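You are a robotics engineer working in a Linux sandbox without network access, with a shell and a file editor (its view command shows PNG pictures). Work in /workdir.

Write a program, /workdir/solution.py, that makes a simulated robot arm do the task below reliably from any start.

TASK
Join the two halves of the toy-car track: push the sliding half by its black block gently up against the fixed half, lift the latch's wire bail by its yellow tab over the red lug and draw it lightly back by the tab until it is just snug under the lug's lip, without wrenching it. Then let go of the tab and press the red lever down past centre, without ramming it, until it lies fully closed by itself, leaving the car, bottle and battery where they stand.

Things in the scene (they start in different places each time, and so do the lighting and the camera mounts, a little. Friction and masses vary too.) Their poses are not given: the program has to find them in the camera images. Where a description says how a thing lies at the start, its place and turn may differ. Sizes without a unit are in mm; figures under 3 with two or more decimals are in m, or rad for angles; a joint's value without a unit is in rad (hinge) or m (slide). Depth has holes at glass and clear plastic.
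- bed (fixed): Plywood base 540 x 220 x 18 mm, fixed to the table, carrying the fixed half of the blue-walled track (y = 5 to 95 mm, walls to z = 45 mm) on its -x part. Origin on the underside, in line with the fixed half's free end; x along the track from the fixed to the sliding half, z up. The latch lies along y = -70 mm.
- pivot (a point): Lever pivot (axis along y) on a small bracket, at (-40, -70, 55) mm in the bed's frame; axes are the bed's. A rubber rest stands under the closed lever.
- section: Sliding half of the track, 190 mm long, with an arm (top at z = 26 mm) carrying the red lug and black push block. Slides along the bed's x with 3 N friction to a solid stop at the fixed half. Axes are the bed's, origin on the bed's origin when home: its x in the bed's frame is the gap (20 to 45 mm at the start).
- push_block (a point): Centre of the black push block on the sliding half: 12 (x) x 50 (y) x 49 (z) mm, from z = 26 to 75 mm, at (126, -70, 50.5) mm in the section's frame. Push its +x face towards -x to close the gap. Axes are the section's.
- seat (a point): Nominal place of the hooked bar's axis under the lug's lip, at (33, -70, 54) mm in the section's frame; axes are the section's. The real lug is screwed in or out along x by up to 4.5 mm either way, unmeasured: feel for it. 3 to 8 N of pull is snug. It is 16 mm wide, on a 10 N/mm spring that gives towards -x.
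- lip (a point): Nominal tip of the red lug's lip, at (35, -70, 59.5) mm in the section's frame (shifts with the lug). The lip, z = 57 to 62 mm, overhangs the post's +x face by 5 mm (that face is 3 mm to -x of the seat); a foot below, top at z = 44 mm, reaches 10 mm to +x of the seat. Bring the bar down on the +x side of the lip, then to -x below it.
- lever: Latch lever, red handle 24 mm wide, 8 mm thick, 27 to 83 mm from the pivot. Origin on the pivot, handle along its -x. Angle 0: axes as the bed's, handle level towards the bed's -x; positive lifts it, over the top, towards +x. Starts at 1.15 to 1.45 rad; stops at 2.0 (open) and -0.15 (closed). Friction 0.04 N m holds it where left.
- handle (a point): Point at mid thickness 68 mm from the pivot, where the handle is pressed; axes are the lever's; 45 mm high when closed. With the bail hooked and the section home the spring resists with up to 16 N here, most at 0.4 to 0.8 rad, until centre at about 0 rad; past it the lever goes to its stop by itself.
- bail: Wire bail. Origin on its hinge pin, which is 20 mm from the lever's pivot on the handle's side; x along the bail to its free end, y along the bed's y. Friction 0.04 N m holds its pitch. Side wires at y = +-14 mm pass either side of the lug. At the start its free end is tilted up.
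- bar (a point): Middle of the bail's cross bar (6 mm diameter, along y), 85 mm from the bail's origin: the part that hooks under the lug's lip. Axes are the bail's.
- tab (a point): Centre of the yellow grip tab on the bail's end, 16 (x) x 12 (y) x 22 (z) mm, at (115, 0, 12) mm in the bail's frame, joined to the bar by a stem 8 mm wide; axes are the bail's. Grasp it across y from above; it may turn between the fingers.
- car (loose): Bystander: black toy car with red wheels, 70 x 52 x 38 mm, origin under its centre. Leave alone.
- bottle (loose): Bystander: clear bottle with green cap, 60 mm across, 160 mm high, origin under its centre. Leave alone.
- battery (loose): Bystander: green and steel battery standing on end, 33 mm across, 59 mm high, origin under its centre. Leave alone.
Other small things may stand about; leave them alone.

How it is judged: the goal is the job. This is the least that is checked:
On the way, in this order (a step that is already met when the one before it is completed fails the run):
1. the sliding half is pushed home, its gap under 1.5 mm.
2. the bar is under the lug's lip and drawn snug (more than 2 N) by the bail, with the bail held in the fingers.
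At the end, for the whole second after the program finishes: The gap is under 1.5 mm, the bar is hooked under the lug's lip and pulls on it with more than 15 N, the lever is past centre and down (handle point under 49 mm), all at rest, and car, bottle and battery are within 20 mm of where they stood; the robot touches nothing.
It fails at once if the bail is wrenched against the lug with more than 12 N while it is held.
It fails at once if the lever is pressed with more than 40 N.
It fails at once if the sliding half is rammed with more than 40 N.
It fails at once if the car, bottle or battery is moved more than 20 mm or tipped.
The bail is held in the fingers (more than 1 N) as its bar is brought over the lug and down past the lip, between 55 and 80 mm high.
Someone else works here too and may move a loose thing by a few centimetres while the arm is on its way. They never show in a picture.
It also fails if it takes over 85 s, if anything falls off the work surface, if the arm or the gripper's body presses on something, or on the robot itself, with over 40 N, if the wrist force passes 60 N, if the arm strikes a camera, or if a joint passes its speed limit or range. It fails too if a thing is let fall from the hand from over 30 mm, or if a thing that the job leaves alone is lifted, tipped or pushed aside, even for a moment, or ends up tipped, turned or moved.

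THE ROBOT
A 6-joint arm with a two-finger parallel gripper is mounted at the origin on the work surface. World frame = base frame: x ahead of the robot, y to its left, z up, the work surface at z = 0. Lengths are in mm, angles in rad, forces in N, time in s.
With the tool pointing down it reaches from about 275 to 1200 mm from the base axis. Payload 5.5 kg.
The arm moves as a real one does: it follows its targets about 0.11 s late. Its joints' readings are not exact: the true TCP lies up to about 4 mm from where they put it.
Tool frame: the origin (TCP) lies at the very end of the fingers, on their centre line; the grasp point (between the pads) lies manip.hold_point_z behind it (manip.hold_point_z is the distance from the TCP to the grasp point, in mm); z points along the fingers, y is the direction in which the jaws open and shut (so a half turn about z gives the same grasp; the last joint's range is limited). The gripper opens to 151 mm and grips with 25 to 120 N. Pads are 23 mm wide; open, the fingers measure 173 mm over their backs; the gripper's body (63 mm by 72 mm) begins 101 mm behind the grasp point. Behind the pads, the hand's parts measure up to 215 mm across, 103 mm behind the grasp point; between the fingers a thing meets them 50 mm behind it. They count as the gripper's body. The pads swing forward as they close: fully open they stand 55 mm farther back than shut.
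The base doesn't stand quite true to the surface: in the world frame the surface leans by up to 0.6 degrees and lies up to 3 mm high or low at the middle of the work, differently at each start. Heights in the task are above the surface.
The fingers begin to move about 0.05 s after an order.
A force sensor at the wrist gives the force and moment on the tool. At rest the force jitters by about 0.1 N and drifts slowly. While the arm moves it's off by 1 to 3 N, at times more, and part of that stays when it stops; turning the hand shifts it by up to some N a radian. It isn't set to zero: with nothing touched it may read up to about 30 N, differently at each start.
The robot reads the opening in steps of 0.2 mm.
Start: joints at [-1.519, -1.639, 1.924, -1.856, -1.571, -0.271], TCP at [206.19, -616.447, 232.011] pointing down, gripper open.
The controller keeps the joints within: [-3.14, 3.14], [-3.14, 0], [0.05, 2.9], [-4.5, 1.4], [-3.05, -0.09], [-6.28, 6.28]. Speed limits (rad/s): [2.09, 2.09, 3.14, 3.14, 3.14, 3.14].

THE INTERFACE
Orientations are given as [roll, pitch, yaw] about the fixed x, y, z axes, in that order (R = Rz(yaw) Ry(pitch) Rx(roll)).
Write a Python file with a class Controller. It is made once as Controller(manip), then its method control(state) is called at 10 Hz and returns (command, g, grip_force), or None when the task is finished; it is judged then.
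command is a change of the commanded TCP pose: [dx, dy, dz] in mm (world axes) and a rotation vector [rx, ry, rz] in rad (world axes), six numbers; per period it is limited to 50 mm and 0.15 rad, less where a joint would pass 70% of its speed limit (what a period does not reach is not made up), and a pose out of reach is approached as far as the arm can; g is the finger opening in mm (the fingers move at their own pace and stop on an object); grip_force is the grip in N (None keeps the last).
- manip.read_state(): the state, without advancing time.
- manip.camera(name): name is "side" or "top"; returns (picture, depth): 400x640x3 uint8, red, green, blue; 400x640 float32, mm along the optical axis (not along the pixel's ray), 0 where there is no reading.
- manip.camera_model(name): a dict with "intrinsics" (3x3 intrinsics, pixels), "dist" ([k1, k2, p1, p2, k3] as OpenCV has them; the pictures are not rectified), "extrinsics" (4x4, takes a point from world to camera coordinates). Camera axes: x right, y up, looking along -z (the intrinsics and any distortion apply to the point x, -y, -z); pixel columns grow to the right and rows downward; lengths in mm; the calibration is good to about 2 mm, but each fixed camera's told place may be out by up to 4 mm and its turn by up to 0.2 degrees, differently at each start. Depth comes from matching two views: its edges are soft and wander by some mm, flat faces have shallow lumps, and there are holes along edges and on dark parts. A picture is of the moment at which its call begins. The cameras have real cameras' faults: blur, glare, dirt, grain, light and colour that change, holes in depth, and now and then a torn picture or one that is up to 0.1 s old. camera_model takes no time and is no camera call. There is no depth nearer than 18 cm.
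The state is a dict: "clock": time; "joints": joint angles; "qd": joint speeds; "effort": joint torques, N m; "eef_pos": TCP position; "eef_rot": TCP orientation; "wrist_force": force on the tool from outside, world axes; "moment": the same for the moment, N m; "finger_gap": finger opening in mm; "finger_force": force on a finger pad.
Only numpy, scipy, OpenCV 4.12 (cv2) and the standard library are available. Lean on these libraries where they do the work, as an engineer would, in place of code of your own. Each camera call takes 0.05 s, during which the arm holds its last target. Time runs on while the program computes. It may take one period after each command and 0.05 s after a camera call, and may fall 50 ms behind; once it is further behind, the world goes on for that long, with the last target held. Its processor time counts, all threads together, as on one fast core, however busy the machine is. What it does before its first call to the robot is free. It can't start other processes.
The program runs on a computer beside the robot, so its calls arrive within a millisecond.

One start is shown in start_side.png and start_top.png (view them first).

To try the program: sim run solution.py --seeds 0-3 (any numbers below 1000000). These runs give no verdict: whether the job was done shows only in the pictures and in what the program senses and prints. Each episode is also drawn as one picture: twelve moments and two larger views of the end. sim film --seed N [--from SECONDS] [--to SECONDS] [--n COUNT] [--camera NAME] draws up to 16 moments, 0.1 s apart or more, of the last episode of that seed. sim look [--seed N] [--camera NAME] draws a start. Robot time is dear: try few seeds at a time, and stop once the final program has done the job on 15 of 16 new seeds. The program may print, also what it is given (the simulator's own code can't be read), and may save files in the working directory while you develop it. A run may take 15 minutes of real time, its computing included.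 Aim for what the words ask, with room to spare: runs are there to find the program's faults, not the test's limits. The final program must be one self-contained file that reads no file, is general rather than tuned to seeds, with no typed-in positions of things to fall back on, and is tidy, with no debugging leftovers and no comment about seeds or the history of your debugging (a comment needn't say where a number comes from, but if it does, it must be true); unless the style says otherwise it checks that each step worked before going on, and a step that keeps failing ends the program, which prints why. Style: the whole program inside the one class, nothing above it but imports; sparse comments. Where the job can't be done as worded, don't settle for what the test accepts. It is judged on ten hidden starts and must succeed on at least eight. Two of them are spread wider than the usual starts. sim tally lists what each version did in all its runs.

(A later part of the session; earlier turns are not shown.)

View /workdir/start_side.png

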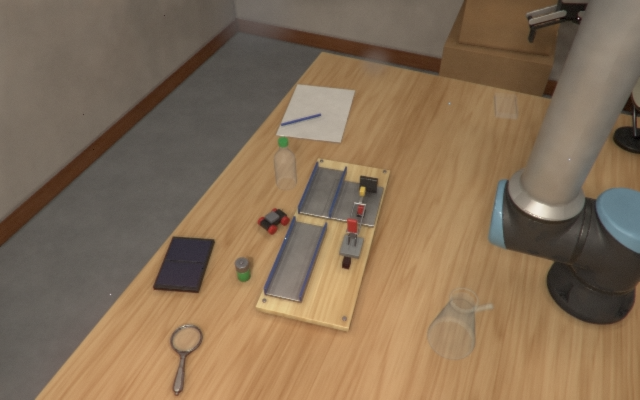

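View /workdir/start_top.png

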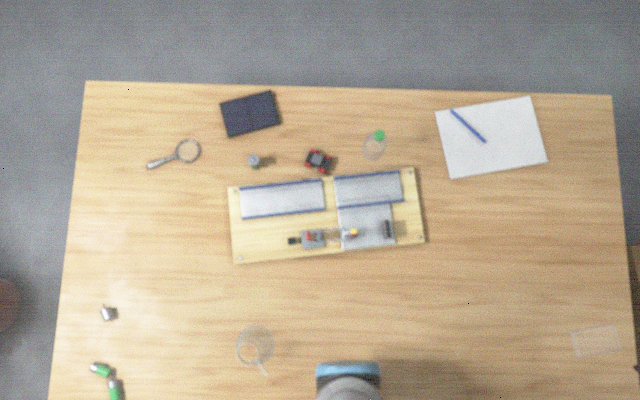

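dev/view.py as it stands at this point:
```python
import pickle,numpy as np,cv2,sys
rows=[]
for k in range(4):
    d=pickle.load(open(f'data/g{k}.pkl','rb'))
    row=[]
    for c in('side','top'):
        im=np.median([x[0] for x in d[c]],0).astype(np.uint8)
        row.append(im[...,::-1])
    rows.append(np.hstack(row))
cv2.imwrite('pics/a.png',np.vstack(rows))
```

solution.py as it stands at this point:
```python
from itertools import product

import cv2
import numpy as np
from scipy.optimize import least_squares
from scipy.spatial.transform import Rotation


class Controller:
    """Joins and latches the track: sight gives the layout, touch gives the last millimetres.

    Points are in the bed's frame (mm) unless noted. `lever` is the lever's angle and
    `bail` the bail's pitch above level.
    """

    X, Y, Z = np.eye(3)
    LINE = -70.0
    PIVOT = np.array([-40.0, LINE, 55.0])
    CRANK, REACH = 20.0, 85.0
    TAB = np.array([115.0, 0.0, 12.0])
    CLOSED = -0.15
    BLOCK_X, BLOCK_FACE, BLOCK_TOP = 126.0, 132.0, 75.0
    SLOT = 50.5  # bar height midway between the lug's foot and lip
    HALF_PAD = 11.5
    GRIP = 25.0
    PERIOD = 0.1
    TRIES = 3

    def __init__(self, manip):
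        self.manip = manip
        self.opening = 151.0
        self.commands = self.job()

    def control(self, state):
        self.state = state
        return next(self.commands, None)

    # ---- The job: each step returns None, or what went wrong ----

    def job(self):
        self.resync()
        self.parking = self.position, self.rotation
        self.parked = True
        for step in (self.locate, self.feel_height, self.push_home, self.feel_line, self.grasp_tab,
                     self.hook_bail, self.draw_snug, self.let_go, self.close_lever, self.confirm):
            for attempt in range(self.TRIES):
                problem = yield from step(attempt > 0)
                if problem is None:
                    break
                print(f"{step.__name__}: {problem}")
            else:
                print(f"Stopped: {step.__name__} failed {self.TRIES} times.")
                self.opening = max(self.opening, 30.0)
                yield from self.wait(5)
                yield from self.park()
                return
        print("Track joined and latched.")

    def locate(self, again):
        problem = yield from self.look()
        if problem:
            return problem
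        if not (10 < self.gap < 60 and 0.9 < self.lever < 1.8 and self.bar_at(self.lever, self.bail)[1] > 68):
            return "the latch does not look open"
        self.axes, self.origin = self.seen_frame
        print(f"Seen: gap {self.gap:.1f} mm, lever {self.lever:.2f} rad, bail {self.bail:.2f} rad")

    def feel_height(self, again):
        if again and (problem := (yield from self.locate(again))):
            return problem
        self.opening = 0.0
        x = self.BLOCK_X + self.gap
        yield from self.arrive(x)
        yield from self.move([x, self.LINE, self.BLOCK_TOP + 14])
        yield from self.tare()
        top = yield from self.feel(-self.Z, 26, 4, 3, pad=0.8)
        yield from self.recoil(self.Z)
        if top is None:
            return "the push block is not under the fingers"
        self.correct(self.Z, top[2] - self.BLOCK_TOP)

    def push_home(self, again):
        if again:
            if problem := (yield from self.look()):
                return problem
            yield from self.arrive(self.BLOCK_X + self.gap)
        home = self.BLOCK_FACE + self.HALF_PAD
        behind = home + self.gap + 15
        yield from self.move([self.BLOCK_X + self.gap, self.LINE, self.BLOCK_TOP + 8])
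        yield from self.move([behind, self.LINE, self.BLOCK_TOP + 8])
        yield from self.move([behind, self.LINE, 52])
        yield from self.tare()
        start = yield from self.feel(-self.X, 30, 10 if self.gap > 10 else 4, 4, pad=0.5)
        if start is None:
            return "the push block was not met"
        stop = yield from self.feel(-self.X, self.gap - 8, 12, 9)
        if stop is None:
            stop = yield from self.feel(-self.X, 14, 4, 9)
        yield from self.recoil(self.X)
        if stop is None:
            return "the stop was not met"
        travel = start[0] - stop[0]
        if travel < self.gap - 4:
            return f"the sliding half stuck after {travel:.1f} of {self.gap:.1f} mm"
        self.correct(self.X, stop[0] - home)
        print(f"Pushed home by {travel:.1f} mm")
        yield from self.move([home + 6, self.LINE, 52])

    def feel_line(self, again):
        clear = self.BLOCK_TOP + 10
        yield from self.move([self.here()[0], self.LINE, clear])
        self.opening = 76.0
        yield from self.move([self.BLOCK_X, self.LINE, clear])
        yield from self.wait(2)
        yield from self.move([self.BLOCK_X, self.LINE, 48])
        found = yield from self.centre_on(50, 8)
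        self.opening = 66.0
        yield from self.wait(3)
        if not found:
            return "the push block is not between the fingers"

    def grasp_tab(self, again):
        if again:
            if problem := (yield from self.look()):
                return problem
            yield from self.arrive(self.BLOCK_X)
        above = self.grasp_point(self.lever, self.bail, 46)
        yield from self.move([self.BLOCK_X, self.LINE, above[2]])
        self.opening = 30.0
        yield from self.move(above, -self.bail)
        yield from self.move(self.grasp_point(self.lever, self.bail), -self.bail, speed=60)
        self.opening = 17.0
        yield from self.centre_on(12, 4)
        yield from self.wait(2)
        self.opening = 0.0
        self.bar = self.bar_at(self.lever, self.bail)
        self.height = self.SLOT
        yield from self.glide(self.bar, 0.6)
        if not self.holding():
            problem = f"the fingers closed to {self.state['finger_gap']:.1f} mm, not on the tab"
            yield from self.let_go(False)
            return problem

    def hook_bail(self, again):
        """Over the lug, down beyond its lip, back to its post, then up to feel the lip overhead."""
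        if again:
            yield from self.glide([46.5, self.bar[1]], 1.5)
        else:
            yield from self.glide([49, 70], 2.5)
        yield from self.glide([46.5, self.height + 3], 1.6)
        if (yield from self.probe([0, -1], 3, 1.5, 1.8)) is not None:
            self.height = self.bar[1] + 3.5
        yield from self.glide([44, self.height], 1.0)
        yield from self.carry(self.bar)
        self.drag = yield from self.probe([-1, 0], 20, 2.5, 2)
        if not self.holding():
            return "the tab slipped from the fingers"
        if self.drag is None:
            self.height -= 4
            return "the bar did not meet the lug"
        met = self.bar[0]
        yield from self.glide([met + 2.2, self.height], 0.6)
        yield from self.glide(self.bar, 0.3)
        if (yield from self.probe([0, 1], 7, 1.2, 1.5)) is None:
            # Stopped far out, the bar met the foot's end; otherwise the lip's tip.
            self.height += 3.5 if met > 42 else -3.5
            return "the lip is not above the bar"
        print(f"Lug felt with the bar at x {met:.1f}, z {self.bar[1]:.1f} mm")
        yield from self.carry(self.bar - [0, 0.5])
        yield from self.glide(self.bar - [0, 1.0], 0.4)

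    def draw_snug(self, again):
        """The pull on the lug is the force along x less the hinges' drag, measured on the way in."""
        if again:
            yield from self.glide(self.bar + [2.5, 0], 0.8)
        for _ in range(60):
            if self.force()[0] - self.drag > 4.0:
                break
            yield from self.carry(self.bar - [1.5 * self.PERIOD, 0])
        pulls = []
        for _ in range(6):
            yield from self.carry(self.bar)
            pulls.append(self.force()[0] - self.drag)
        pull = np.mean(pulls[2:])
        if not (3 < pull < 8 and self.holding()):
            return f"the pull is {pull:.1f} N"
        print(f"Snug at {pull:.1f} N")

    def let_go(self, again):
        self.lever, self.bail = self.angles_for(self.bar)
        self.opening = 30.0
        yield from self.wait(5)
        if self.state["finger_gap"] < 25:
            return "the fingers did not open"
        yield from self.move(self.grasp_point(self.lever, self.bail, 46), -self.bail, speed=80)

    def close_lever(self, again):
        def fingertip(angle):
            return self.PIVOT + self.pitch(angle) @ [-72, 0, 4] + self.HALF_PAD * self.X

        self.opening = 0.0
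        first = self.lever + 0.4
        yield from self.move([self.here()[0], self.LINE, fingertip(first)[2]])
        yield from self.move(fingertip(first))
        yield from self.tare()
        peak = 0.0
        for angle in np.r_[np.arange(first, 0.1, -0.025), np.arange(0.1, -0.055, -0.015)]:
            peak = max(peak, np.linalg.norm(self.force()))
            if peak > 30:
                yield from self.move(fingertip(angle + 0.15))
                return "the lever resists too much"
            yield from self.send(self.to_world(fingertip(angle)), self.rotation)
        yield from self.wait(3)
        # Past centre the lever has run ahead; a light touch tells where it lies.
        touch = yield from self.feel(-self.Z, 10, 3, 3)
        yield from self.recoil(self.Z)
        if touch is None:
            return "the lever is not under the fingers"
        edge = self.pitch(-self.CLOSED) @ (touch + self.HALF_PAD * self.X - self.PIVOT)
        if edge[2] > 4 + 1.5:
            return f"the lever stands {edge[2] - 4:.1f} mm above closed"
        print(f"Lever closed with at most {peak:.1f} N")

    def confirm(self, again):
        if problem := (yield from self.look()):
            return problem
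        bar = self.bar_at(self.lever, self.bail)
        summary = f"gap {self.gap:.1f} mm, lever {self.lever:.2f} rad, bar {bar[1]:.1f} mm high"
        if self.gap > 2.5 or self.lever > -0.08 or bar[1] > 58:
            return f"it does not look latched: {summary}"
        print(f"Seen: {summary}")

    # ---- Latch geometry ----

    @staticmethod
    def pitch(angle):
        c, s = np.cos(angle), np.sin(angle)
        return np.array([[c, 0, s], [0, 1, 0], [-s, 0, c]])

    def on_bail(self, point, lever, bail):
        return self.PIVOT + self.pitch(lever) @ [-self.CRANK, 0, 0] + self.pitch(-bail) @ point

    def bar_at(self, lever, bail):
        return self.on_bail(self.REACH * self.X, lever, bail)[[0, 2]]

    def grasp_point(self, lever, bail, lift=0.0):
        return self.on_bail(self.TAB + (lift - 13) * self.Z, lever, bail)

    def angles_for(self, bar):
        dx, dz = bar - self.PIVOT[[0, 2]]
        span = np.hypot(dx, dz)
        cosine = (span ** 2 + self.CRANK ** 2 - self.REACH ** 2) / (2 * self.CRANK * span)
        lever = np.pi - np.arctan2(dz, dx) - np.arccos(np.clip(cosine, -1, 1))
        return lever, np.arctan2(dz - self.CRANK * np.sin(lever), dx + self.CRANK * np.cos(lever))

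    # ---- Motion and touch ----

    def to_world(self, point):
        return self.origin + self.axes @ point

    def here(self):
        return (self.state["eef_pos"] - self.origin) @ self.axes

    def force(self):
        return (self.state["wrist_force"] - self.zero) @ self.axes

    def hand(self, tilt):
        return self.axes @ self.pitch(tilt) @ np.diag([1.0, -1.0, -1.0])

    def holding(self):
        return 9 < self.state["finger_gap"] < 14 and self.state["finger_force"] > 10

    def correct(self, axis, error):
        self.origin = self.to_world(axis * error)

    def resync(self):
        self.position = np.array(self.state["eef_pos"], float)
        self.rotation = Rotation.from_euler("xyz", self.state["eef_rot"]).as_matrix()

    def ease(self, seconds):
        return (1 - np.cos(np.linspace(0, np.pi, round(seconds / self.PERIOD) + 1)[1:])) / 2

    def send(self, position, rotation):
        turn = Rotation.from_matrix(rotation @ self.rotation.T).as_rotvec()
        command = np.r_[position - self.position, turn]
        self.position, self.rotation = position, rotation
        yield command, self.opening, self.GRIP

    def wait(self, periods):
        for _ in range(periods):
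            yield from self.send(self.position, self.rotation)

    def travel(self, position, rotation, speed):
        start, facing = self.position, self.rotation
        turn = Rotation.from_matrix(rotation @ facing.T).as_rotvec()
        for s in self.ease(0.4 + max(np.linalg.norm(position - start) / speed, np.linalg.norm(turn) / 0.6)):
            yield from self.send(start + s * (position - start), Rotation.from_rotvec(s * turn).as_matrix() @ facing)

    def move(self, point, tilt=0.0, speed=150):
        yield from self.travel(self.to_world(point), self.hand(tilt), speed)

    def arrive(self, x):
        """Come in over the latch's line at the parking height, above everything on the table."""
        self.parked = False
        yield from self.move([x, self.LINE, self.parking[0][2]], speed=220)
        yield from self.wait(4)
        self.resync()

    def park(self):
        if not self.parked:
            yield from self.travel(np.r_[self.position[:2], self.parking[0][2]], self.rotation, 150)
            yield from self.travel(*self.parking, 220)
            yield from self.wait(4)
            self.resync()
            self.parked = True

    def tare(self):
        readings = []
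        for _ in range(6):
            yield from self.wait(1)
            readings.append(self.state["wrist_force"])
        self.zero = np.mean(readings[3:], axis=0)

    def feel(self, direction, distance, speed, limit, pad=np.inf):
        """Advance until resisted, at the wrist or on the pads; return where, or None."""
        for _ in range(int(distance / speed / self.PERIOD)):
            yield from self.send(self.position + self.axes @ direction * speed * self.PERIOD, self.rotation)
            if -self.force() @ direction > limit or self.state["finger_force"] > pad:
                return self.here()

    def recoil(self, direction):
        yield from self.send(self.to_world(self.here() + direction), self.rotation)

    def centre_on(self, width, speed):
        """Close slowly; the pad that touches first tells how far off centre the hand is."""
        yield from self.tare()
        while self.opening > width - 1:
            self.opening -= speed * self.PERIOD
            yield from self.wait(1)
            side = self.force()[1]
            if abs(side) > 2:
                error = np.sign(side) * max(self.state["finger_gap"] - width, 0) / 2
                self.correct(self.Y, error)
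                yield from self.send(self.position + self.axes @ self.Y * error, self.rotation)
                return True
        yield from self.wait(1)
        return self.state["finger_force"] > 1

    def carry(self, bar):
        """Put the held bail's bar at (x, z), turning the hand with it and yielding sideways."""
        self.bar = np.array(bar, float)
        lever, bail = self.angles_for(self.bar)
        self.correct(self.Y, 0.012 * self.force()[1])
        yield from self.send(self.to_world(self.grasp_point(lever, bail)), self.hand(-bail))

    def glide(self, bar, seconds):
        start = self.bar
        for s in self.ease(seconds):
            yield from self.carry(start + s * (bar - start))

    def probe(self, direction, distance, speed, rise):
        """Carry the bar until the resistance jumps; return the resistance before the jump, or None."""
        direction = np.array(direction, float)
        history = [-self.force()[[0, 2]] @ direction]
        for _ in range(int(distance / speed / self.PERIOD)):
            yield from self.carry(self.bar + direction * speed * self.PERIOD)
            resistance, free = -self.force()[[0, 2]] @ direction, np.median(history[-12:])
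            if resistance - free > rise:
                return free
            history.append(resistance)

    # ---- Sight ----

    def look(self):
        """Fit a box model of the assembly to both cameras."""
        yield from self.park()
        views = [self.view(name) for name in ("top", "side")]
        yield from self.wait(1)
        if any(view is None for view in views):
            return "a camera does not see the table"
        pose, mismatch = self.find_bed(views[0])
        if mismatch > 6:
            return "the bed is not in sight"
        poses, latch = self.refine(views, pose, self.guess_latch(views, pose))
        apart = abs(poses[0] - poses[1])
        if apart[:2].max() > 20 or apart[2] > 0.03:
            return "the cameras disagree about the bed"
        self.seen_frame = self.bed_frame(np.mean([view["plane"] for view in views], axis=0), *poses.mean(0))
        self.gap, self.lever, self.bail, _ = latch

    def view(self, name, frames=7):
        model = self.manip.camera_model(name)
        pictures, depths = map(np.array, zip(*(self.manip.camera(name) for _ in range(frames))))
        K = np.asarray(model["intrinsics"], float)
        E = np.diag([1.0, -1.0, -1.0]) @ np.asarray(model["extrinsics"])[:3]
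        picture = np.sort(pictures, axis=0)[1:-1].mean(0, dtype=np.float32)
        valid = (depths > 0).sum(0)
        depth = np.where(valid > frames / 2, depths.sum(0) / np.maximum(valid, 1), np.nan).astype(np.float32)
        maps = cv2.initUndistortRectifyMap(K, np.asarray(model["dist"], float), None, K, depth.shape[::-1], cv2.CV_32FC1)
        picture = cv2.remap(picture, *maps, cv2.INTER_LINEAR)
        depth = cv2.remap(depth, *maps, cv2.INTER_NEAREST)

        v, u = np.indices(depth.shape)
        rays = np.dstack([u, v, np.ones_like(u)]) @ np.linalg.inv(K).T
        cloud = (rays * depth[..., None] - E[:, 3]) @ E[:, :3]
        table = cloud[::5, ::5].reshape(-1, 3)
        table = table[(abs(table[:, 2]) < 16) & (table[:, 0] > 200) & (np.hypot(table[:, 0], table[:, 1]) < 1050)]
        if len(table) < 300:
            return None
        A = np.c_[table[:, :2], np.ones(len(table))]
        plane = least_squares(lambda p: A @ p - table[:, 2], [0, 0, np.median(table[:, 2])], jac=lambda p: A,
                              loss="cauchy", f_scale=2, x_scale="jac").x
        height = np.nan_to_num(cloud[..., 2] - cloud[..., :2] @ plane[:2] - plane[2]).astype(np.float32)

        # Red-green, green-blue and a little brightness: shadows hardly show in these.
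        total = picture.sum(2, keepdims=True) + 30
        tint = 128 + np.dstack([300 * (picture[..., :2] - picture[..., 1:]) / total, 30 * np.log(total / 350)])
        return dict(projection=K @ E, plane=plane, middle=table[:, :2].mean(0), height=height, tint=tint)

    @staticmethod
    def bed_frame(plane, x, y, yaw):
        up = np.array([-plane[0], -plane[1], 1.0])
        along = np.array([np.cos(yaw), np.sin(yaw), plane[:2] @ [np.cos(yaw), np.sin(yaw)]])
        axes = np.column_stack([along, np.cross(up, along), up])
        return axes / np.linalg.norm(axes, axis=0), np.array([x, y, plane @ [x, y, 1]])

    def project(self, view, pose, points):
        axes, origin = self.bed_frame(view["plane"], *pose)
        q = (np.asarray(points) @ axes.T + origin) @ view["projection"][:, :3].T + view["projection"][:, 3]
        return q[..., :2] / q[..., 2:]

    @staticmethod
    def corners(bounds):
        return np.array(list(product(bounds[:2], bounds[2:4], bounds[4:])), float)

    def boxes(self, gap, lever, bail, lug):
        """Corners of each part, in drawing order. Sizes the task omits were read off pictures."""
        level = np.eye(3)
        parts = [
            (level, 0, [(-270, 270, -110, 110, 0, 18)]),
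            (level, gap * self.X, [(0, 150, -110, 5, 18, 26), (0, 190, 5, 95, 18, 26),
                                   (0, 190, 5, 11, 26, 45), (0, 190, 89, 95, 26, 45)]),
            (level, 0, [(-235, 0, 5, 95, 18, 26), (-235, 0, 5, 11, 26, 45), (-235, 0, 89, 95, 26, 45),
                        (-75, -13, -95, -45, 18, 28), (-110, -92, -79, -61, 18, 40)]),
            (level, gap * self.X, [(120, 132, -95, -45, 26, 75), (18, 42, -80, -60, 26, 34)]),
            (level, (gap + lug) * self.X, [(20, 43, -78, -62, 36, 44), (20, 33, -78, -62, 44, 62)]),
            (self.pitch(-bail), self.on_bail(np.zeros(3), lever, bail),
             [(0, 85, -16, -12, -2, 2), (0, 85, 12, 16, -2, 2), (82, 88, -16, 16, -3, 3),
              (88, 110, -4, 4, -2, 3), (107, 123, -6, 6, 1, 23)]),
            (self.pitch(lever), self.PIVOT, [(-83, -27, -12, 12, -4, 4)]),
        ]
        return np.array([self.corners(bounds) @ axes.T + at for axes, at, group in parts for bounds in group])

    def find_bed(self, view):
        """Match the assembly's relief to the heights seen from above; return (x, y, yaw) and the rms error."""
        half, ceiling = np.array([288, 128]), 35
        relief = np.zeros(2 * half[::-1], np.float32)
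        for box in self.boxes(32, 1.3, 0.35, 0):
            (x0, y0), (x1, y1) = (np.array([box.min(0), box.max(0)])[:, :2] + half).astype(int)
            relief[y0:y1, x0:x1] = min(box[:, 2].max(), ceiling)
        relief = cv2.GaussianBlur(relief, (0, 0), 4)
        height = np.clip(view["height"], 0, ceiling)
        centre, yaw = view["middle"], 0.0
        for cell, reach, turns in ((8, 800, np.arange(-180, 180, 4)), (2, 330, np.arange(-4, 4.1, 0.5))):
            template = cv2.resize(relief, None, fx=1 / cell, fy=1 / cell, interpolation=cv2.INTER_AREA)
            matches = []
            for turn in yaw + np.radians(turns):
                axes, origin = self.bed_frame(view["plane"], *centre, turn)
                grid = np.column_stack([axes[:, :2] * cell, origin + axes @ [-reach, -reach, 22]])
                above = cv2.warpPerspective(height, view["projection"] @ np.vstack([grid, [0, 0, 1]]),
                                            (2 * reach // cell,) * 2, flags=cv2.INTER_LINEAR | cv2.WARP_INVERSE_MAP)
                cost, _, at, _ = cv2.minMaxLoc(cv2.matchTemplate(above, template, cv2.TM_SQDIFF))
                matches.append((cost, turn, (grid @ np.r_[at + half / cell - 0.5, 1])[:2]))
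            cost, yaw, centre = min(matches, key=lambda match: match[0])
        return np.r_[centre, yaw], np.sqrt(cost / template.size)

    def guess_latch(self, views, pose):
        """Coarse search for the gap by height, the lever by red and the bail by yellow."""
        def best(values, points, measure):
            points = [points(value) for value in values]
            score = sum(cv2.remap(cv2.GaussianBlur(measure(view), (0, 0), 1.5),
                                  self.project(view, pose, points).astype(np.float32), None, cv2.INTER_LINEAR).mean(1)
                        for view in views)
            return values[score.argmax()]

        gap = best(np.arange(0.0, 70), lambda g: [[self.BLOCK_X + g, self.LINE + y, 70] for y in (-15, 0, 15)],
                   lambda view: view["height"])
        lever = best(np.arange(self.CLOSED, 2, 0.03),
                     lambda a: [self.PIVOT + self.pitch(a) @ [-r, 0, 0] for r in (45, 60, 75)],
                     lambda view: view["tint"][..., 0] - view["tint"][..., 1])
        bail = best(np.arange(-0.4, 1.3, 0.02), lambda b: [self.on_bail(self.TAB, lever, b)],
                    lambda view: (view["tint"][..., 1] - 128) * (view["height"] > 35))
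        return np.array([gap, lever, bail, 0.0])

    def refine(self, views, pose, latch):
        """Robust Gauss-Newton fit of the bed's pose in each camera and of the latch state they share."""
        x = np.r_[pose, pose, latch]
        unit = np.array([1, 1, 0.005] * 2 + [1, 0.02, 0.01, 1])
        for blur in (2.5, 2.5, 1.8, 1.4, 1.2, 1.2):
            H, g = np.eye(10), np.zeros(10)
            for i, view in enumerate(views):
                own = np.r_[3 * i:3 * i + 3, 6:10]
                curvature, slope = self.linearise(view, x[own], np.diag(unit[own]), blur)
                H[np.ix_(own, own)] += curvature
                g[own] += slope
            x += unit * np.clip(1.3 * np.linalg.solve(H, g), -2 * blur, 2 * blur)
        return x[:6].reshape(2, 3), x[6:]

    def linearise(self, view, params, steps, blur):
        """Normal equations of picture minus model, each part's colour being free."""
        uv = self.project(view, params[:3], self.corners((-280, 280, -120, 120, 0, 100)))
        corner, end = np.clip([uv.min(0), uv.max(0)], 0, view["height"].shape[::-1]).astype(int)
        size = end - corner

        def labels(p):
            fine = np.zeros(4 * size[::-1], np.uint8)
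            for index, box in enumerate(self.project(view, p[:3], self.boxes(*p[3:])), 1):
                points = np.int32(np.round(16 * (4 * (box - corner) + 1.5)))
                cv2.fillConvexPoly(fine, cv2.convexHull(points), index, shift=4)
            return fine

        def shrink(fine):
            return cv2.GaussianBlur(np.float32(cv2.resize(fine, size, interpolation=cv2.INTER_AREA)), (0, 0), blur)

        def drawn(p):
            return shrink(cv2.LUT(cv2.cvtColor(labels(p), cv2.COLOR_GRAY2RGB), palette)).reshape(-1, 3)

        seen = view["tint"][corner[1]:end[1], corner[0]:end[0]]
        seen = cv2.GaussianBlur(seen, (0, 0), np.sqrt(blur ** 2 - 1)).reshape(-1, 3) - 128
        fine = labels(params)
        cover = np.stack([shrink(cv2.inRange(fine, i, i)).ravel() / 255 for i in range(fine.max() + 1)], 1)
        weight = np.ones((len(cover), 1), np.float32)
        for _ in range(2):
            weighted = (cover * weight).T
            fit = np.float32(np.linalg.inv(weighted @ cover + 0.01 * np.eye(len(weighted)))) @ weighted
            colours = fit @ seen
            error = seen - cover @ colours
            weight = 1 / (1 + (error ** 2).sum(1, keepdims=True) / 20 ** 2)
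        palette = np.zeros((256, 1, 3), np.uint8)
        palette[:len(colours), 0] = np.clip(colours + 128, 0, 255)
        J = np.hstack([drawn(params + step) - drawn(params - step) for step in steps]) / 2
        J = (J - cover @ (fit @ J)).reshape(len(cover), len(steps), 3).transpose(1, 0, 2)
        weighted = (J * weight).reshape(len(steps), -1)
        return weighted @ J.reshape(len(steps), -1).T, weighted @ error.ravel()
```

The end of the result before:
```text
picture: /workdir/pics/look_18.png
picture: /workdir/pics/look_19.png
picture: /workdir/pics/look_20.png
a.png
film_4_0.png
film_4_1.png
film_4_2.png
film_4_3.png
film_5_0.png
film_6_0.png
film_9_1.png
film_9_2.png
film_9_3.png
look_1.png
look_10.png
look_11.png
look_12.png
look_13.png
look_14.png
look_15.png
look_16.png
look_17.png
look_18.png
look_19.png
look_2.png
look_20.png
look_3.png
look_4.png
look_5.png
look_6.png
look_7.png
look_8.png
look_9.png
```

```bash
cd /workdir; python3 - <<'E'
import cv2,numpy as np
I=[cv2.imread(f'pics/look_{i}.png') for i in range(1,21)];print(I[0].shape)
I=[cv2.putText(cv2.resize(a,(640,400))[60:400,120:540].copy(),str(100+i),(5,20),0,.7,(0,0,255),2) for i,a in enumerate(I)]
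cv2.imwrite('pics/a.png',np.vstack([np.hstack(I[i:i+4]) for i in range(0,20,4)]))
E
```

View /workdir/pics/a.png

```text
(400, 640, 3)
```

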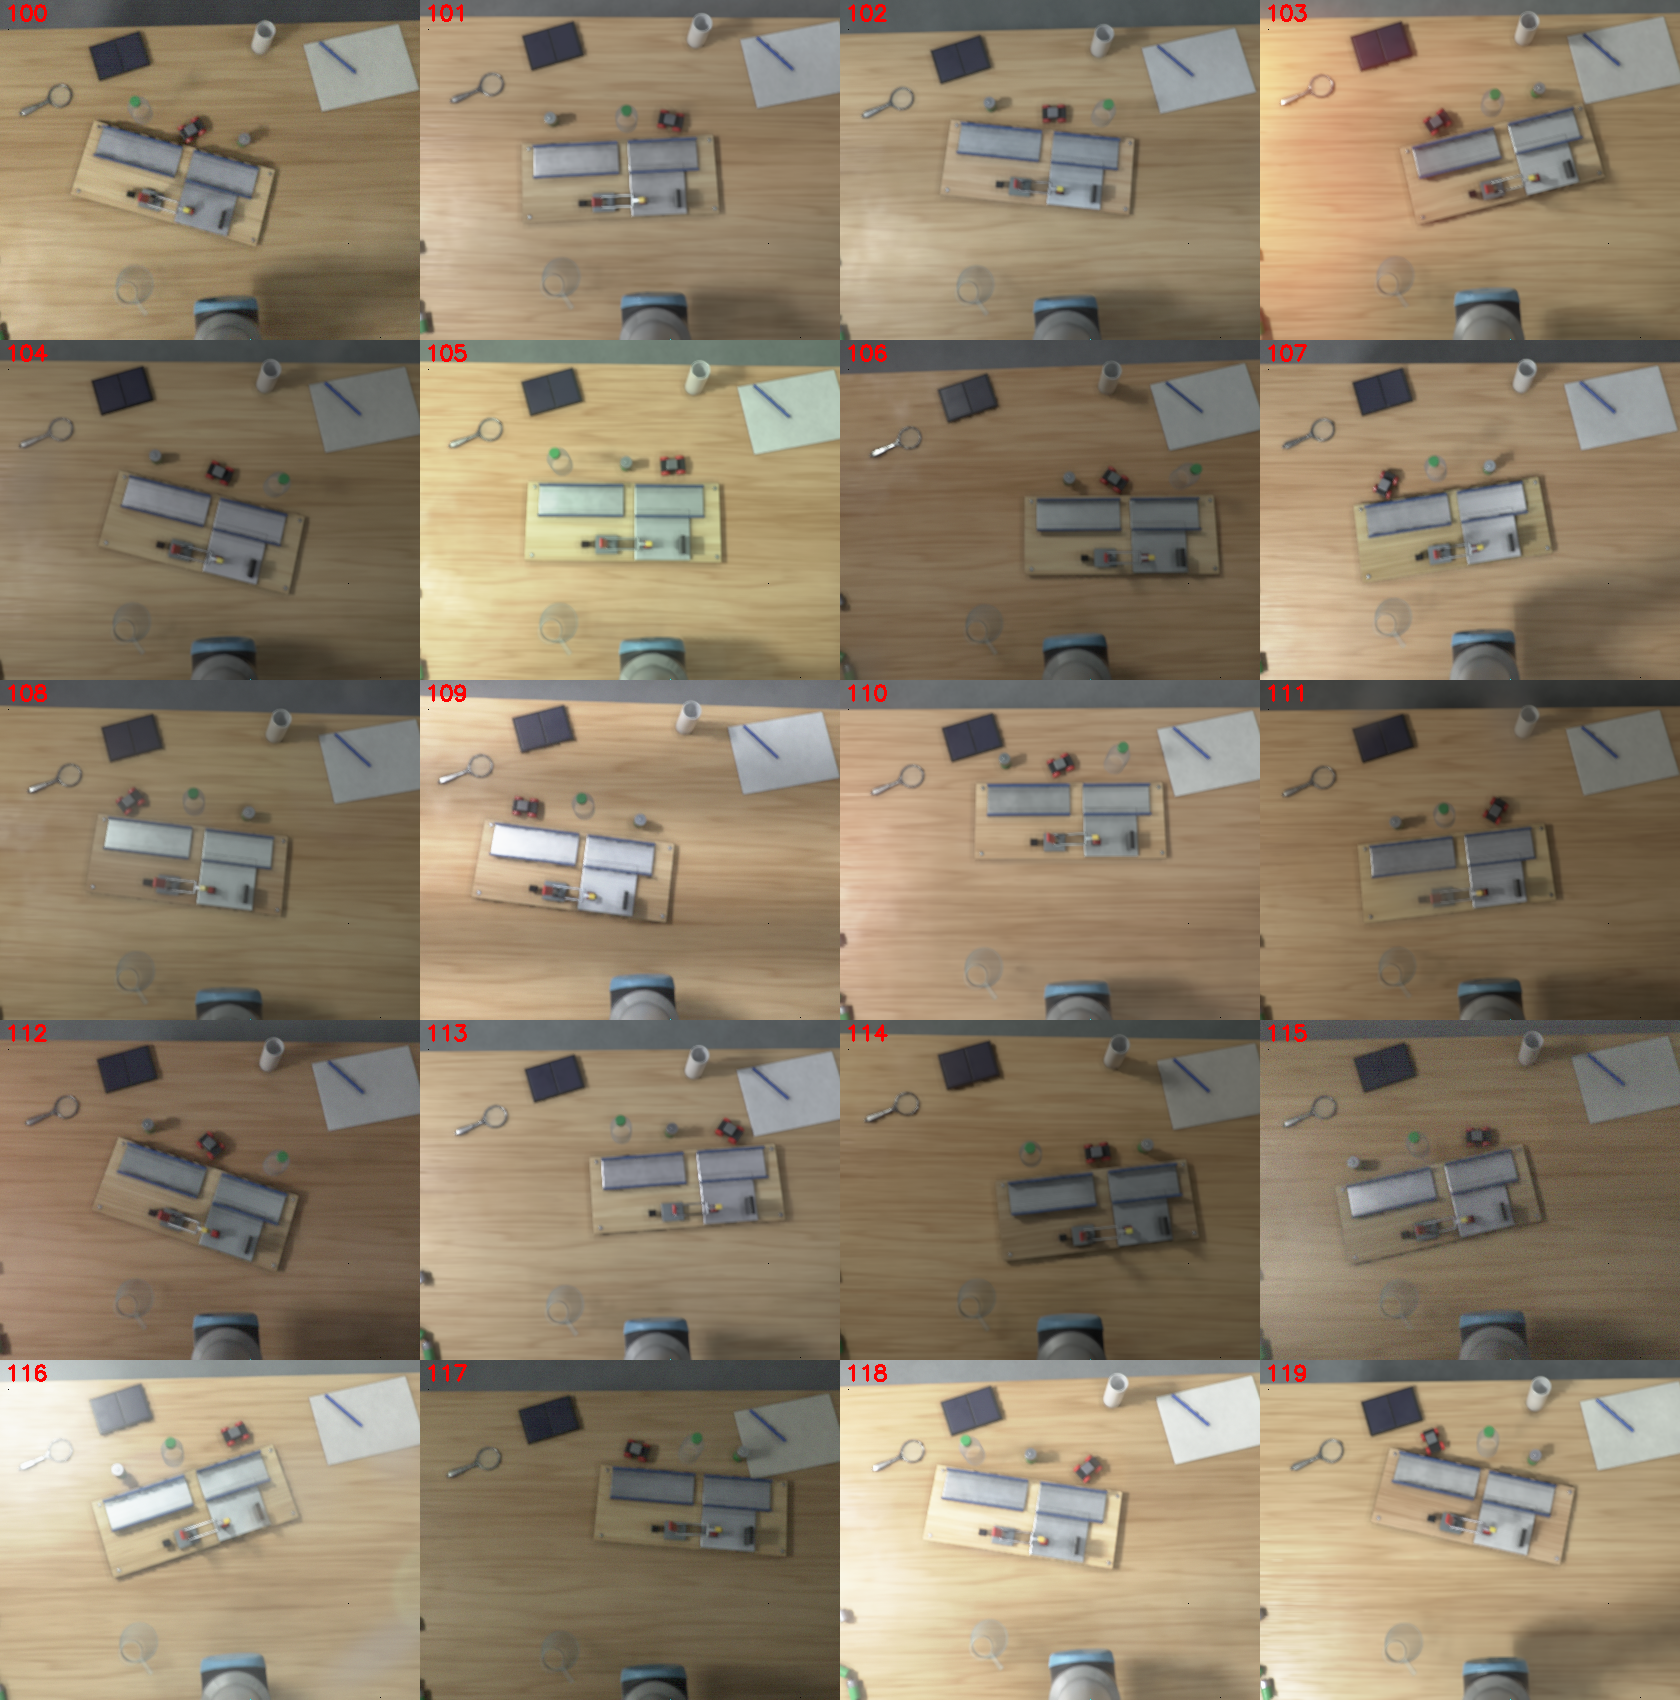

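```bash
cd /workdir; python3 - <<'E'
s=open('solution.py').read()
def rep(a,b):
    global s
    assert s.count(a)==1,(a,s.count(a))
    s=s.replace(a,b)
rep("if not (10 < self.gap < 60 and 0.9 < self.lever < 1.8 and self.bar_at(self.lever, self.bail)[1] > 68):",
    "if not (self.gap > 3 and self.lever > 0.5 and self.bar_at(self.lever, self.bail)[1] > 68):")
rep("""    def confirm(self, again):
""","""    def confirm(self, again):
        if not again and self.state["clock"] > self.LAST_LOOK:
            print("No time is left for a last look.")
            yield from self.move(self.here() + 60 * self.Z)
            return None
""")
rep("    TRIES = 3\n","    TRIES = 3\n    LAST_LOOK = 67.0  # s; later than this, parking and looking could overrun the time allowed\n")
rep("self.lever > -0.08 or bar[1] > 58","self.lever > -0.05 or bar[1] > 62")
rep("speed=220)","speed=250)");rep("*self.parking, 220)","*self.parking, 250)")
rep("np.arange(first, 0.1, -0.025), np.arange(0.1, -0.055, -0.015)","np.arange(first, 0.11, -0.033), np.arange(0.1, -0.055, -0.015)")
rep("def best(values, points, measure):","def best(values, points, measure, views=views):")
rep("""np.arange(0.0, 70), lambda g: [[self.BLOCK_X + g, self.LINE + y, 70] for y in (-15, 0, 15)],
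                   lambda view: view["height"])""","""np.arange(0.0, 80), lambda g: [[self.BLOCK_X + g, self.LINE + y, 70] for y in (-15, 0, 15)],
                   lambda view: view["height"], views[:1])""")
rep("self.glide([49, 70], 2.5)","self.glide([49, 70], 2.2)")
rep("self.glide([44, self.height], 1.0)","self.glide([44, self.height], 0.8)")
rep("self.probe([-1, 0], 20, 2.5, 2)","self.probe([-1, 0], 20, 3, 2)")
rep("self.probe([0, 1], 7, 1.2, 1.5)","self.probe([0, 1], 7.5, 1.5, 1.5)")
rep("self.drag > 4.0","self.drag > 4.5")
open('solution.py','w').write(s)
E
cat solution.py dev/wrap.py > dev/logged.py; sim run dev/logged.py --seeds 103,111,112,116
```

```text
seed 103: ran (67.39 s, 1.29 s of it while the program computed)
  peaks (forces smoothed over 0.04 s; joint_speed as a share of its limit): {'wrist_N': 15.04, 'joint_speed': 0.35}
  printed:
      bed [583.139 -39.029  -1.335] 3.87
      guess [38.    1.14  0.48  0.  ] fit [42.581  1.188  0.443 -0.499] apart [ 2.043e+00  3.924e+00 -3.000e-03]
    Seen: gap 42.6 mm, lever 1.19 rad, bail 0.44 rad
      correct [0. 0. 1.] -1.17
      correct [1. 0. 0.] 8.49
    Pushed home by 43.2 mm
      correct [0. 1. 0.] -1.89
    Lug felt with the bar at x 32.0, z 54.7 mm
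    Snug at 4.8 N
    Lever closed with at most 9.0 N
      bed [582.067 -35.092  -1.344] 4.13
      guess [ 1.    0.15 -0.04  0.  ] fit [-0.261 -0.244  0.012 -3.05 ] apart [ 2.495  2.737 -0.004]
    Seen: gap -0.3 mm, lever -0.24 rad, bar 51.2 mm high
    Track joined and latched.
      log 8488
seed 111: ran (66.93 s, 1.43 s of it while the program computed)
  peaks (forces smoothed over 0.04 s; joint_speed as a share of its limit): {'wrist_N': 15.91, 'joint_speed': 0.43}
  printed:
      bed [531.049  81.458  -1.475] 3.55
      guess [34.    1.02  0.38  0.  ] fit [35.081  1.154  0.378 -2.051] apart [-6.042e+00 -5.951e+00 -2.000e-03]
    Seen: gap 35.1 mm, lever 1.15 rad, bail 0.38 rad
      correct [0. 0. 1.] -2.6
      correct [1. 0. 0.] 0.66
    Pushed home by 35.5 mm
      correct [0. 1. 0.] -3.08
    Lug felt with the bar at x 32.3, z 52.9 mm
    Snug at 4.9 N
    Lever closed with at most 9.6 N
      bed [530.393  83.264  -1.475] 4.19
      guess [1.   0.   0.08 0.  ] fit [-0.962 -0.227  0.119 -3.234] apart [-5.965e+00 -6.325e+00 -2.000e-03]
    Seen: gap -1.0 mm, lever -0.23 rad, bar 60.5 mm high
    Track joined and latched.
      log 7813
seed 112: ran (70.05 s, 1.85 s of it while the program computed)
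  peaks (forces smoothed over 0.04 s; joint_speed as a share of its limit): {'wrist_N': 13.3, 'joint_speed': 0.42}
  printed:
      bed [534.782  92.603  -1.876] 3.74
      guess [42.    1.26  0.52  0.  ] fit [44.839  1.168  0.448  1.764] apart [2.155e+00 8.551e+00 1.000e-03]
    Seen: gap 44.8 mm, lever 1.17 rad, bail 0.45 rad
      correct [0. 0. 1.] -3.55
      correct [1. 0. 0.] 2.32
    Pushed home by 44.7 mm
      correct [0. 1. 0.] 0.33
    Lug felt with the bar at x 33.5, z 55.0 mm
    Snug at 4.6 N
    Lever closed with at most 9.7 N
      bed [535.426  95.869  -1.876] 4.22
      guess [1.   0.09 0.04 0.  ] fit [ 0.042 -0.196  0.009 -4.279] apart [1.963e+00 7.893e+00 3.000e-03]
    Seen: gap 0.0 mm, lever -0.20 rad, bar 51.9 mm high
    Track joined and latched.
      log 7177
seed 116: stopped at 69.17 s: the program stopped with an error, or used up its computing time (69.17 s, 2.17 s of it while the program computed)
  peaks (forces smoothed over 0.04 s; joint_speed as a share of its limit): {'wrist_N': 16.92, 'joint_speed': 0.39}
  printed:
    Traceback (most recent call last):
      File "/workdir/dev/logged.py", line 577, in control
        pickle.dump(dict(frames=self.manip.frames, m={n: self.manip.camera_model(n) for n in ('top', 'side')}), open('/workdir/data/f%s.pkl' % self.key, 'wb'))
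        ~~~~~~~~~~~^^^^^^^^^^^^^^^^^^^^^^^^^^^^^^^^^^^^^^^^^^^^^^^^^^^^^^^^^^^^^^^^^^^^^^^^^^^^^^^^^^^^^^^^^^^^^^^^^^^^^^^^^^^^^^^^^^^^^^^^^^^^^^^^^^^^^^^^^^^^
    OSError: [Errno 27] File too large
      bed [628.174  94.183  -1.283] 3.51
      guess [33.    1.35  0.24  0.  ] fit [35.006  1.347  0.212 -1.762] apart [-4.23  3.22  0.  ]
    Seen: gap 35.0 mm, lever 1.35 rad, bail 0.21 rad
      correct [0. 0. 1.] -1.89
      correct [1. 0. 0.] 3.78
    Pushed home by 35.3 mm
    Lug felt with the bar at x 27.5, z 54.8 mm
    Snug at 4.7 N
    Lever closed with at most 3.6 N
      bed [626.115  95.588  -1.292] 4.28
      guess [1.   0.27 0.   0.  ] fit [-1.634 -0.154  0.134 -1.952] apart [-3.681  1.951 -0.   ]
    confirm: it does not look latched: gap -1.6 mm, lever -0.15 rad, bar 63.3 mm high
      bed [627.651  95.704  -1.292] 4.29
      guess [ 1.    0.27 -0.02  0.  ] fit [-1.613 -0.154  0.11  -1.817] apart [-3.795  2.139 -0.   ]
    Seen: gap -1.6 mm, lever -0.15 rad, bar 61.3 mm high
    Track joined and latched.
      log 9501
seed 103 drawn, picture: /workdir/pics/film_13_103.png
seed 111 drawn, picture: /workdir/pics/film_13_111.png
seed 112 drawn, picture: /workdir/pics/film_13_112.png
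seed 116 drawn, picture: /workdir/pics/film_13_116.png
4 run
```

```bash
cd /workdir; cat > dev/ov2.py <<'E'
import pickle,numpy as np,sys,cv2
np.set_printoptions(suppress=True,linewidth=200,precision=3)
sys.path.insert(0,'.')
from solution import Controller
class M:
    def __init__(s,d,k): s.d=d;s.f=iter(d['frames'][14*k:])
    def camera_model(s,n): return s.d['m'][n]
    def camera(s,n): return next(s.f)[1]
if __name__=='__main__':
  rows=[]
  for key in sys.argv[1:]:
    d=pickle.load(open(f'data/f{key}.pkl','rb'));row=[]
    for k in (0,1):
        c=Controller(M(d,k));V=[c.view(n) for n in('top','side')];p,m=c.find_bed(V[0]);g=c.guess_latch(V,p);P,l=c.refine(V,p,g)
        print(key,k,g,l,c.bar_at(*l[1:3]))
        for i,v in enumerate(V):
            pic=np.mean([f[1][0] for f in d['frames'][14*k+7*i:14*k+7*i+7]],0).astype(np.uint8)
            ctr=c.project(v,P[i],[0,-70,70]).astype(int)-40;Z=6
            im=cv2.resize(pic[ctr[1]:ctr[1]+80,ctr[0]:ctr[0]+80,::-1],None,fx=Z,fy=Z,interpolation=cv2.INTER_CUBIC)
            B=c.project(v,P[i],c.boxes(*l))
            for j in (8,10,13,16,18,19): cv2.polylines(im,[cv2.convexHull(((B[j]-ctr+.5)*Z-.5).astype(np.int32))],True,(0,255,0),1)
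            row.append(im)
    rows.append(np.hstack(row))
  cv2.imwrite('pics/a.png',np.vstack(rows))
E
python3 dev/ov2.py 7813 9412 8488; rm data/f9501.pkl
```

View /workdir/pics/a.png

```text
7813 0 [34.    1.02  0.38  0.  ] [35.081  1.154  0.378 -2.051] [ 30.914 104.637]
7813 1 [1.   0.   0.08 0.  ] [-0.935 -0.228  0.118 -3.262] [24.924 60.503]
9412 0 [27.    1.38  0.28  0.  ] [24.567  1.351  0.27  -2.268] [37.559 97.203]
9412 1 [0.   0.12 0.06 0.  ] [-1.217 -0.201  0.076 -1.135] [25.157 57.474]
8488 0 [38.    1.14  0.48  0.  ] [42.581  1.188  0.443 -0.499] [ 29.301 110.02 ]
8488 1 [ 1.    0.15 -0.04  0.  ] [-0.261 -0.244  0.012 -3.05 ] [25.586 51.151]
```

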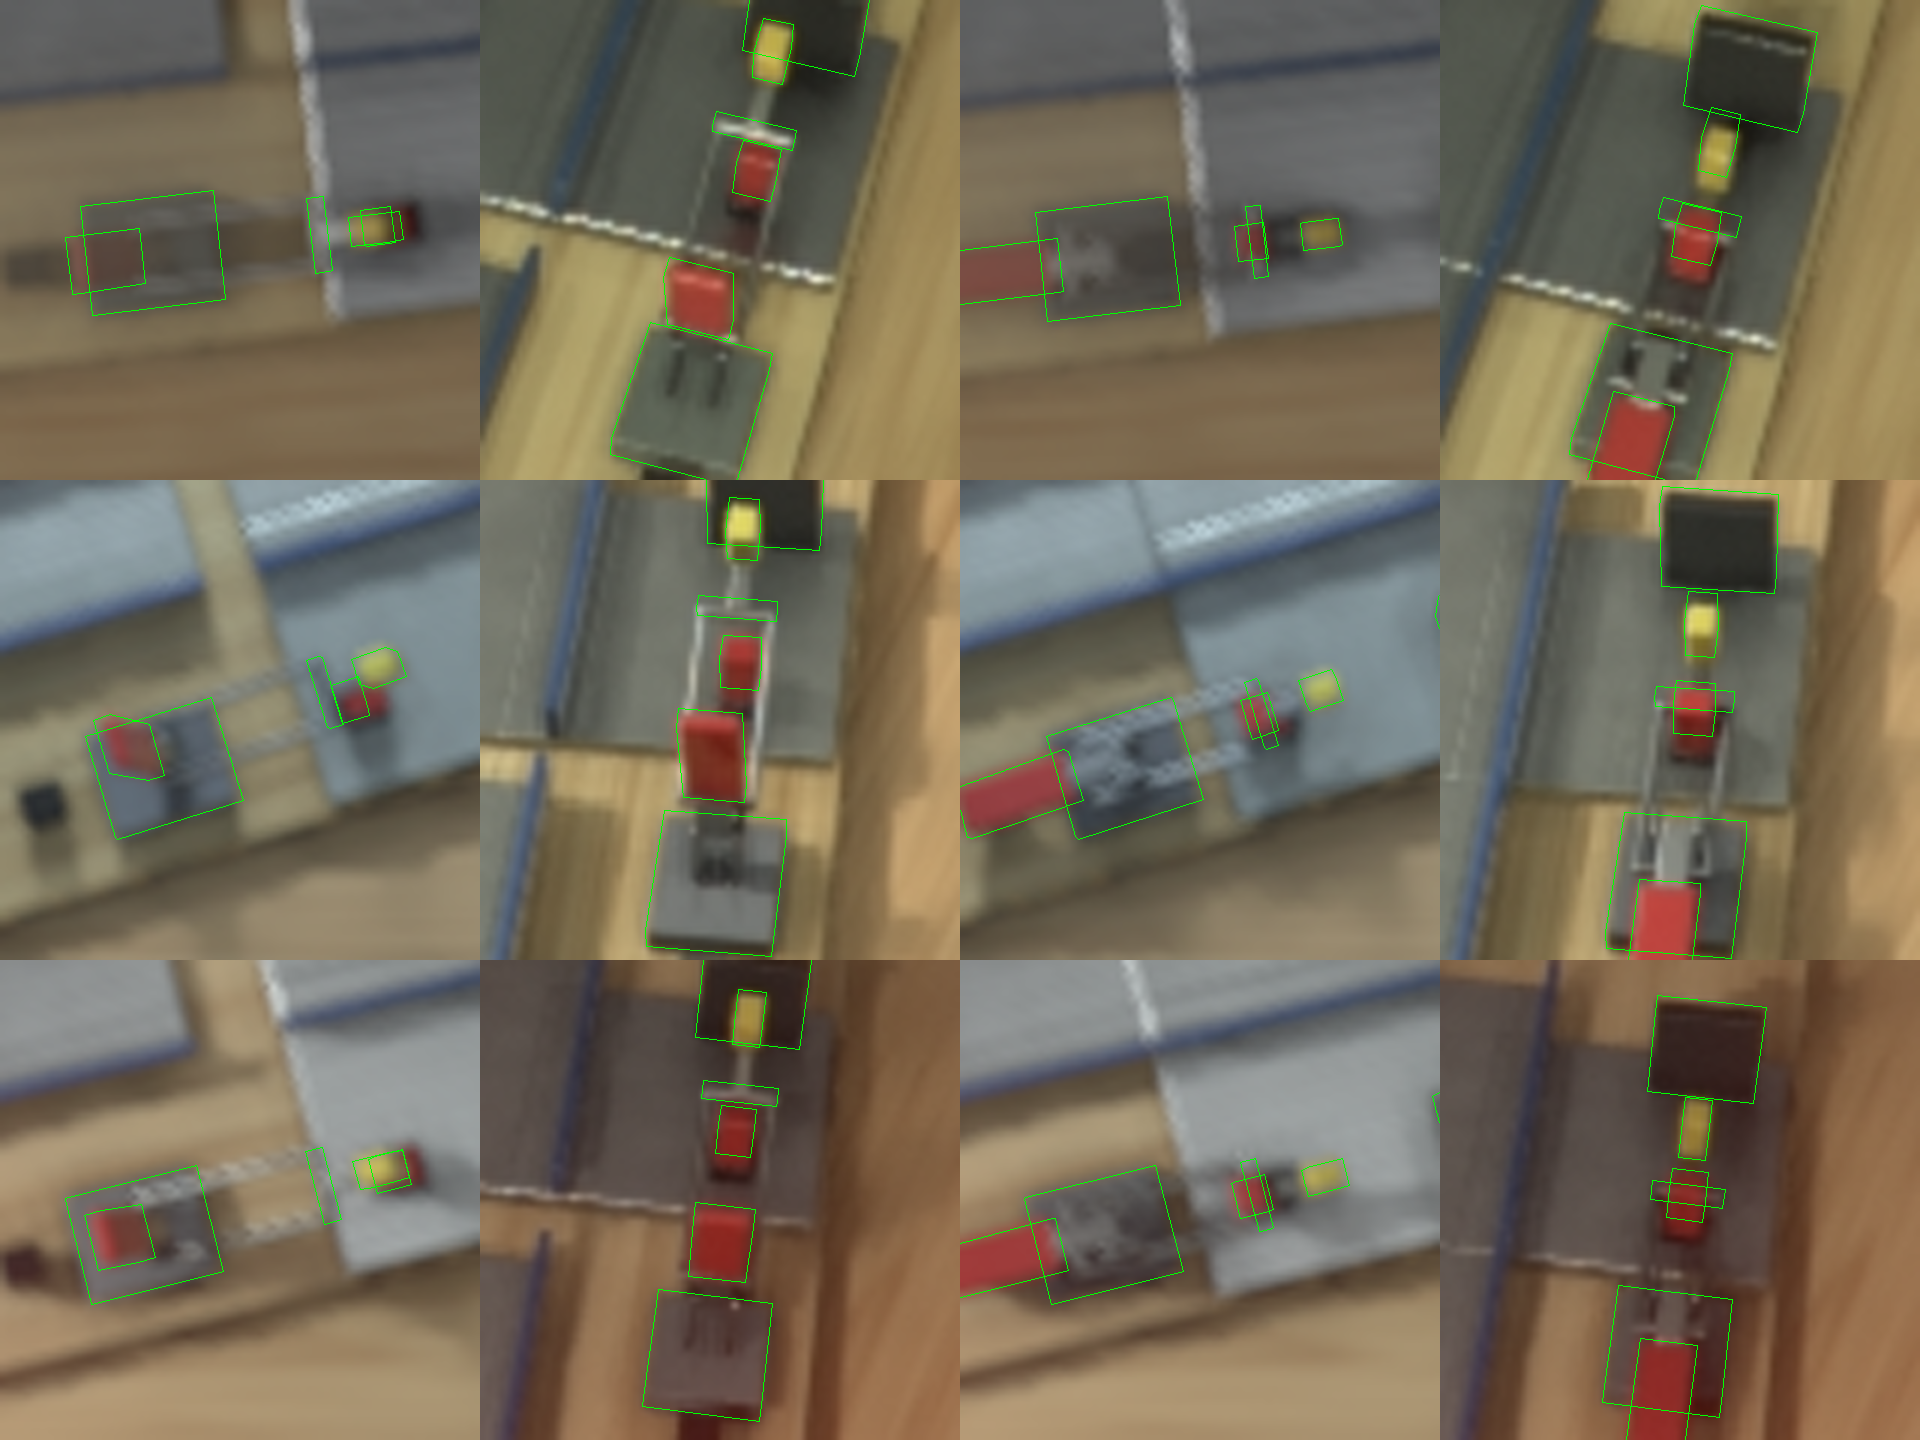

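```bash
cd /workdir; python3 - <<'E'
s=open('solution.py').read()
def rep(a,b):
    global s
    assert s.count(a)==1,(a,s.count(a))
    s=s.replace(a,b)
a=s.index("    def boxes(");b=s.index("    def find_bed(")
s=s[:a]+'''    def boxes(self, gap, lever, bail, lug):
        """(Colour number, corners) of each box, in drawing order. Sizes the task omits were read off pictures."""
        level = np.eye(3)
        bed, section, hook = (level, 0), (level, gap * self.X), (level, (gap + lug) * self.X)
        wire = self.pitch(-bail), self.on_bail(np.zeros(3), lever, bail)
        handle = self.pitch(lever), self.PIVOT
        parts = [
            (bed, [(-270, 270, -110, 110, 0, 18)]),  # plywood
            (section, [(0, 150, -110, 5, 18, 26), (0, 190, 5, 95, 18, 26)]),  # arm and floor
            (section, [(0, 190, 5, 11, 26, 45), (0, 190, 89, 95, 26, 45)]),  # walls
            (bed, [(-235, 0, 5, 95, 18, 26)]),  # floor
            (bed, [(-235, 0, 5, 11, 26, 45), (-235, 0, 89, 95, 26, 45)]),  # walls
            (bed, [(-75, -13, -95, -45, 18, 28)]),  # bracket
            (bed, [(-110, -92, -79, -61, 18, 40)]),  # rubber rest
            (section, [(120, 132, -95, -45, 26, 75)]),  # push block
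            (section, [(18, 42, -80, -60, 26, 34)]),  # lug's base
            (hook, [(20, 43, -78, -62, 36, 44), (20, 33, -78, -62, 44, 62)]),  # lug
            (wire, [(0, 85, -16, -12, -2, 2), (0, 85, 12, 16, -2, 2), (82, 88, -16, 16, -3, 3),
                    (88, 110, -4, 4, -2, 3)]),  # wires, bar and stem
            (wire, [(107, 123, -6, 6, 1, 23)]),  # tab
            (handle, [(-83, -27, -12, 12, -4, 4)]),
        ]
        return [(colour, self.corners(bounds) @ axes.T + at)
                for colour, ((axes, at), group) in enumerate(parts, 1) for bounds in group]

'''+s[b:]
rep("for box in self.boxes(32,","for _, box in self.boxes(32,")
rep("""            for index, box in enumerate(self.project(view, p[:3], self.boxes(*p[3:])), 1):
""","""            numbers, boxes = zip(*self.boxes(*p[3:]))
            for number, box in zip(numbers, self.project(view, p[:3], boxes)):
""")
rep("cv2.convexHull(points), index,","cv2.convexHull(points), number,")
open('solution.py','w').write(s)
E
cat > dev/ev.py <<'E'
import pickle,numpy as np,sys,time
sys.path[:0]=['.','dev']
from ov2 import M
np.set_printoptions(suppress=True,linewidth=200,precision=2)
T={'9412':(1.352,.272,56.1,24.9),'5747':(1.195,.427,55.3,36.7),'8152':(1.202,.428,55.3,36.3),'8488':(1.188,.443,54.6,43.2),'7813':(1.154,.378,52.8,35.5),'7177':(1.168,.448,54.9,44.7)}
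D={k:pickle.load(open(f'data/f{k}.pkl','rb')) for k in T}
src=open('solution.py').read()
def ev(name,*reps):
    s=src
    for a,b in reps: assert a in s,a; s=s.replace(a,b)
    g={};exec(s,g);C=g['Controller'];e=[];f=[];lv=[];ga=[];t=time.process_time()
    for key,(a,b,z,gap) in T.items():
        for k in (0,1):
            c=C(M(D[key],k));V=[c.view(n) for n in('top','side')];p,m=c.find_bed(V[0]);P,l=c.refine(V,p,c.guess_latch(V,p))
            if k==0: e.append(c.bar_at(*l[1:3])[1]-c.bar_at(a,b)[1]+z-54.45);ga.append(l[0]-gap)
            else: f.append(c.bar_at(*l[1:3])[1]);lv.append(l[1])
    print(name,'err',np.array(e),'sd %.2f'%np.std(e),'gap',np.array(ga),'closed',np.array(f),np.array(lv),'%.1fs'%((time.process_time()-t)/12),flush=True)
V=[('base',),('scale40',('/ 20 ** 2','/ 40 ** 2')),('lum15',('30 * np.log','15 * np.log')),('more',('(2.5, 2.5, 1.8, 1.4, 1.2, 1.2)','(2.5, 2.5, 2.0,1.8, 1.4, 1.2, 1.2,1.1,1.1)')),('blur2',('(2.5, 2.5, 1.8, 1.4, 1.2, 1.2)','(2.5, 2.5, 2, 2,2,2)')),('scale80',('/ 20 ** 2','/ 80 ** 2')),('lum50',('30 * np.log','50 * np.log')),('off100',('keepdims=True) + 30','keepdims=True) + 150'))]
for v in V[int(sys.argv[1])::4]: ev(*v)
E
for i in 0 1 2 3; do OMP_NUM_THREADS=1 OPENBLAS_NUM_THREADS=1 python3 dev/ev.py $i & done; wait
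```

```text
base err [ 2.29  0.88  0.41  0.17 -1.62  0.14] sd 1.15 gap [-0.16  0.66 -0.89 -0.64 -0.4   0.25] closed [56.9  54.13 53.91 53.36 54.39 52.21] [-0.23 -0.22 -0.26 -0.21 -0.24 -0.21] 0.9s
scale40 err [ 1.93  0.61  0.39  0.68 -1.71  0.05] sd 1.08 gap [-0.36  0.49 -0.83 -0.57 -0.2   0.21] closed [59.81 54.7  54.85 54.92 55.65 52.61] [-0.22 -0.21 -0.24 -0.18 -0.23 -0.21] 0.9s
lum15 err [ 0.41  0.33  0.19  0.25 -1.95  0.01] sd 0.82 gap [-0.23  0.91 -0.84 -0.54 -0.51  0.19] closed [56.86 53.37 53.96 55.27 53.88 51.85] [-0.24 -0.23 -0.26 -0.26 -0.24 -0.21] 0.9s
more err [ 2.44  0.82  0.25  0.59 -1.58 -0.09] sd 1.19 gap [-0.16  0.34 -0.87 -0.82 -0.44  0.25] closed [56.96 54.13 54.22 52.26 54.65 52.29] [-0.21 -0.22 -0.26 -0.26 -0.23 -0.21] 1.2s
blur2 err [ 2.82  1.04  1.2   0.36 -1.78 -0.27] sd 1.41 gap [-0.13  0.67 -0.66 -0.73 -0.12  0.51] closed [56.15 53.85 54.84 52.33 54.57 53.36] [-0.2  -0.21 -0.22 -0.27 -0.2  -0.2 ] 0.9s
scale80 err [ 2.4   1.    0.01  0.15 -1.64 -0.03] sd 1.22 gap [-0.4   1.22 -0.83 -0.35 -0.21  0.02] closed [60.5  53.55 55.5  56.34 55.32 52.99] [-0.2  -0.24 -0.23 -0.2  -0.24 -0.21] 0.9s
lum50 err [ 3.91  1.79  1.26  1.5  -1.03  0.22] sd 1.51 gap [-0.03  1.21 -0.54 -0.54  0.09  0.61] closed [59.12 55.33 54.31 52.66 53.73 52.24] [-0.13 -0.19 -0.23 -0.17 -0.22 -0.19] 0.9s
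off100 err [ 2.57  0.44  0.74  0.34 -1.41  0.3 ] sd 1.16 gap [-0.04  1.46 -0.74 -0.42 -0.4   0.36] closed [56.78 53.77 55.04 53.83 54.28 53.83] [-0.17 -0.21 -0.23 -0.23 -0.25 -0.2 ] 1.0s
```

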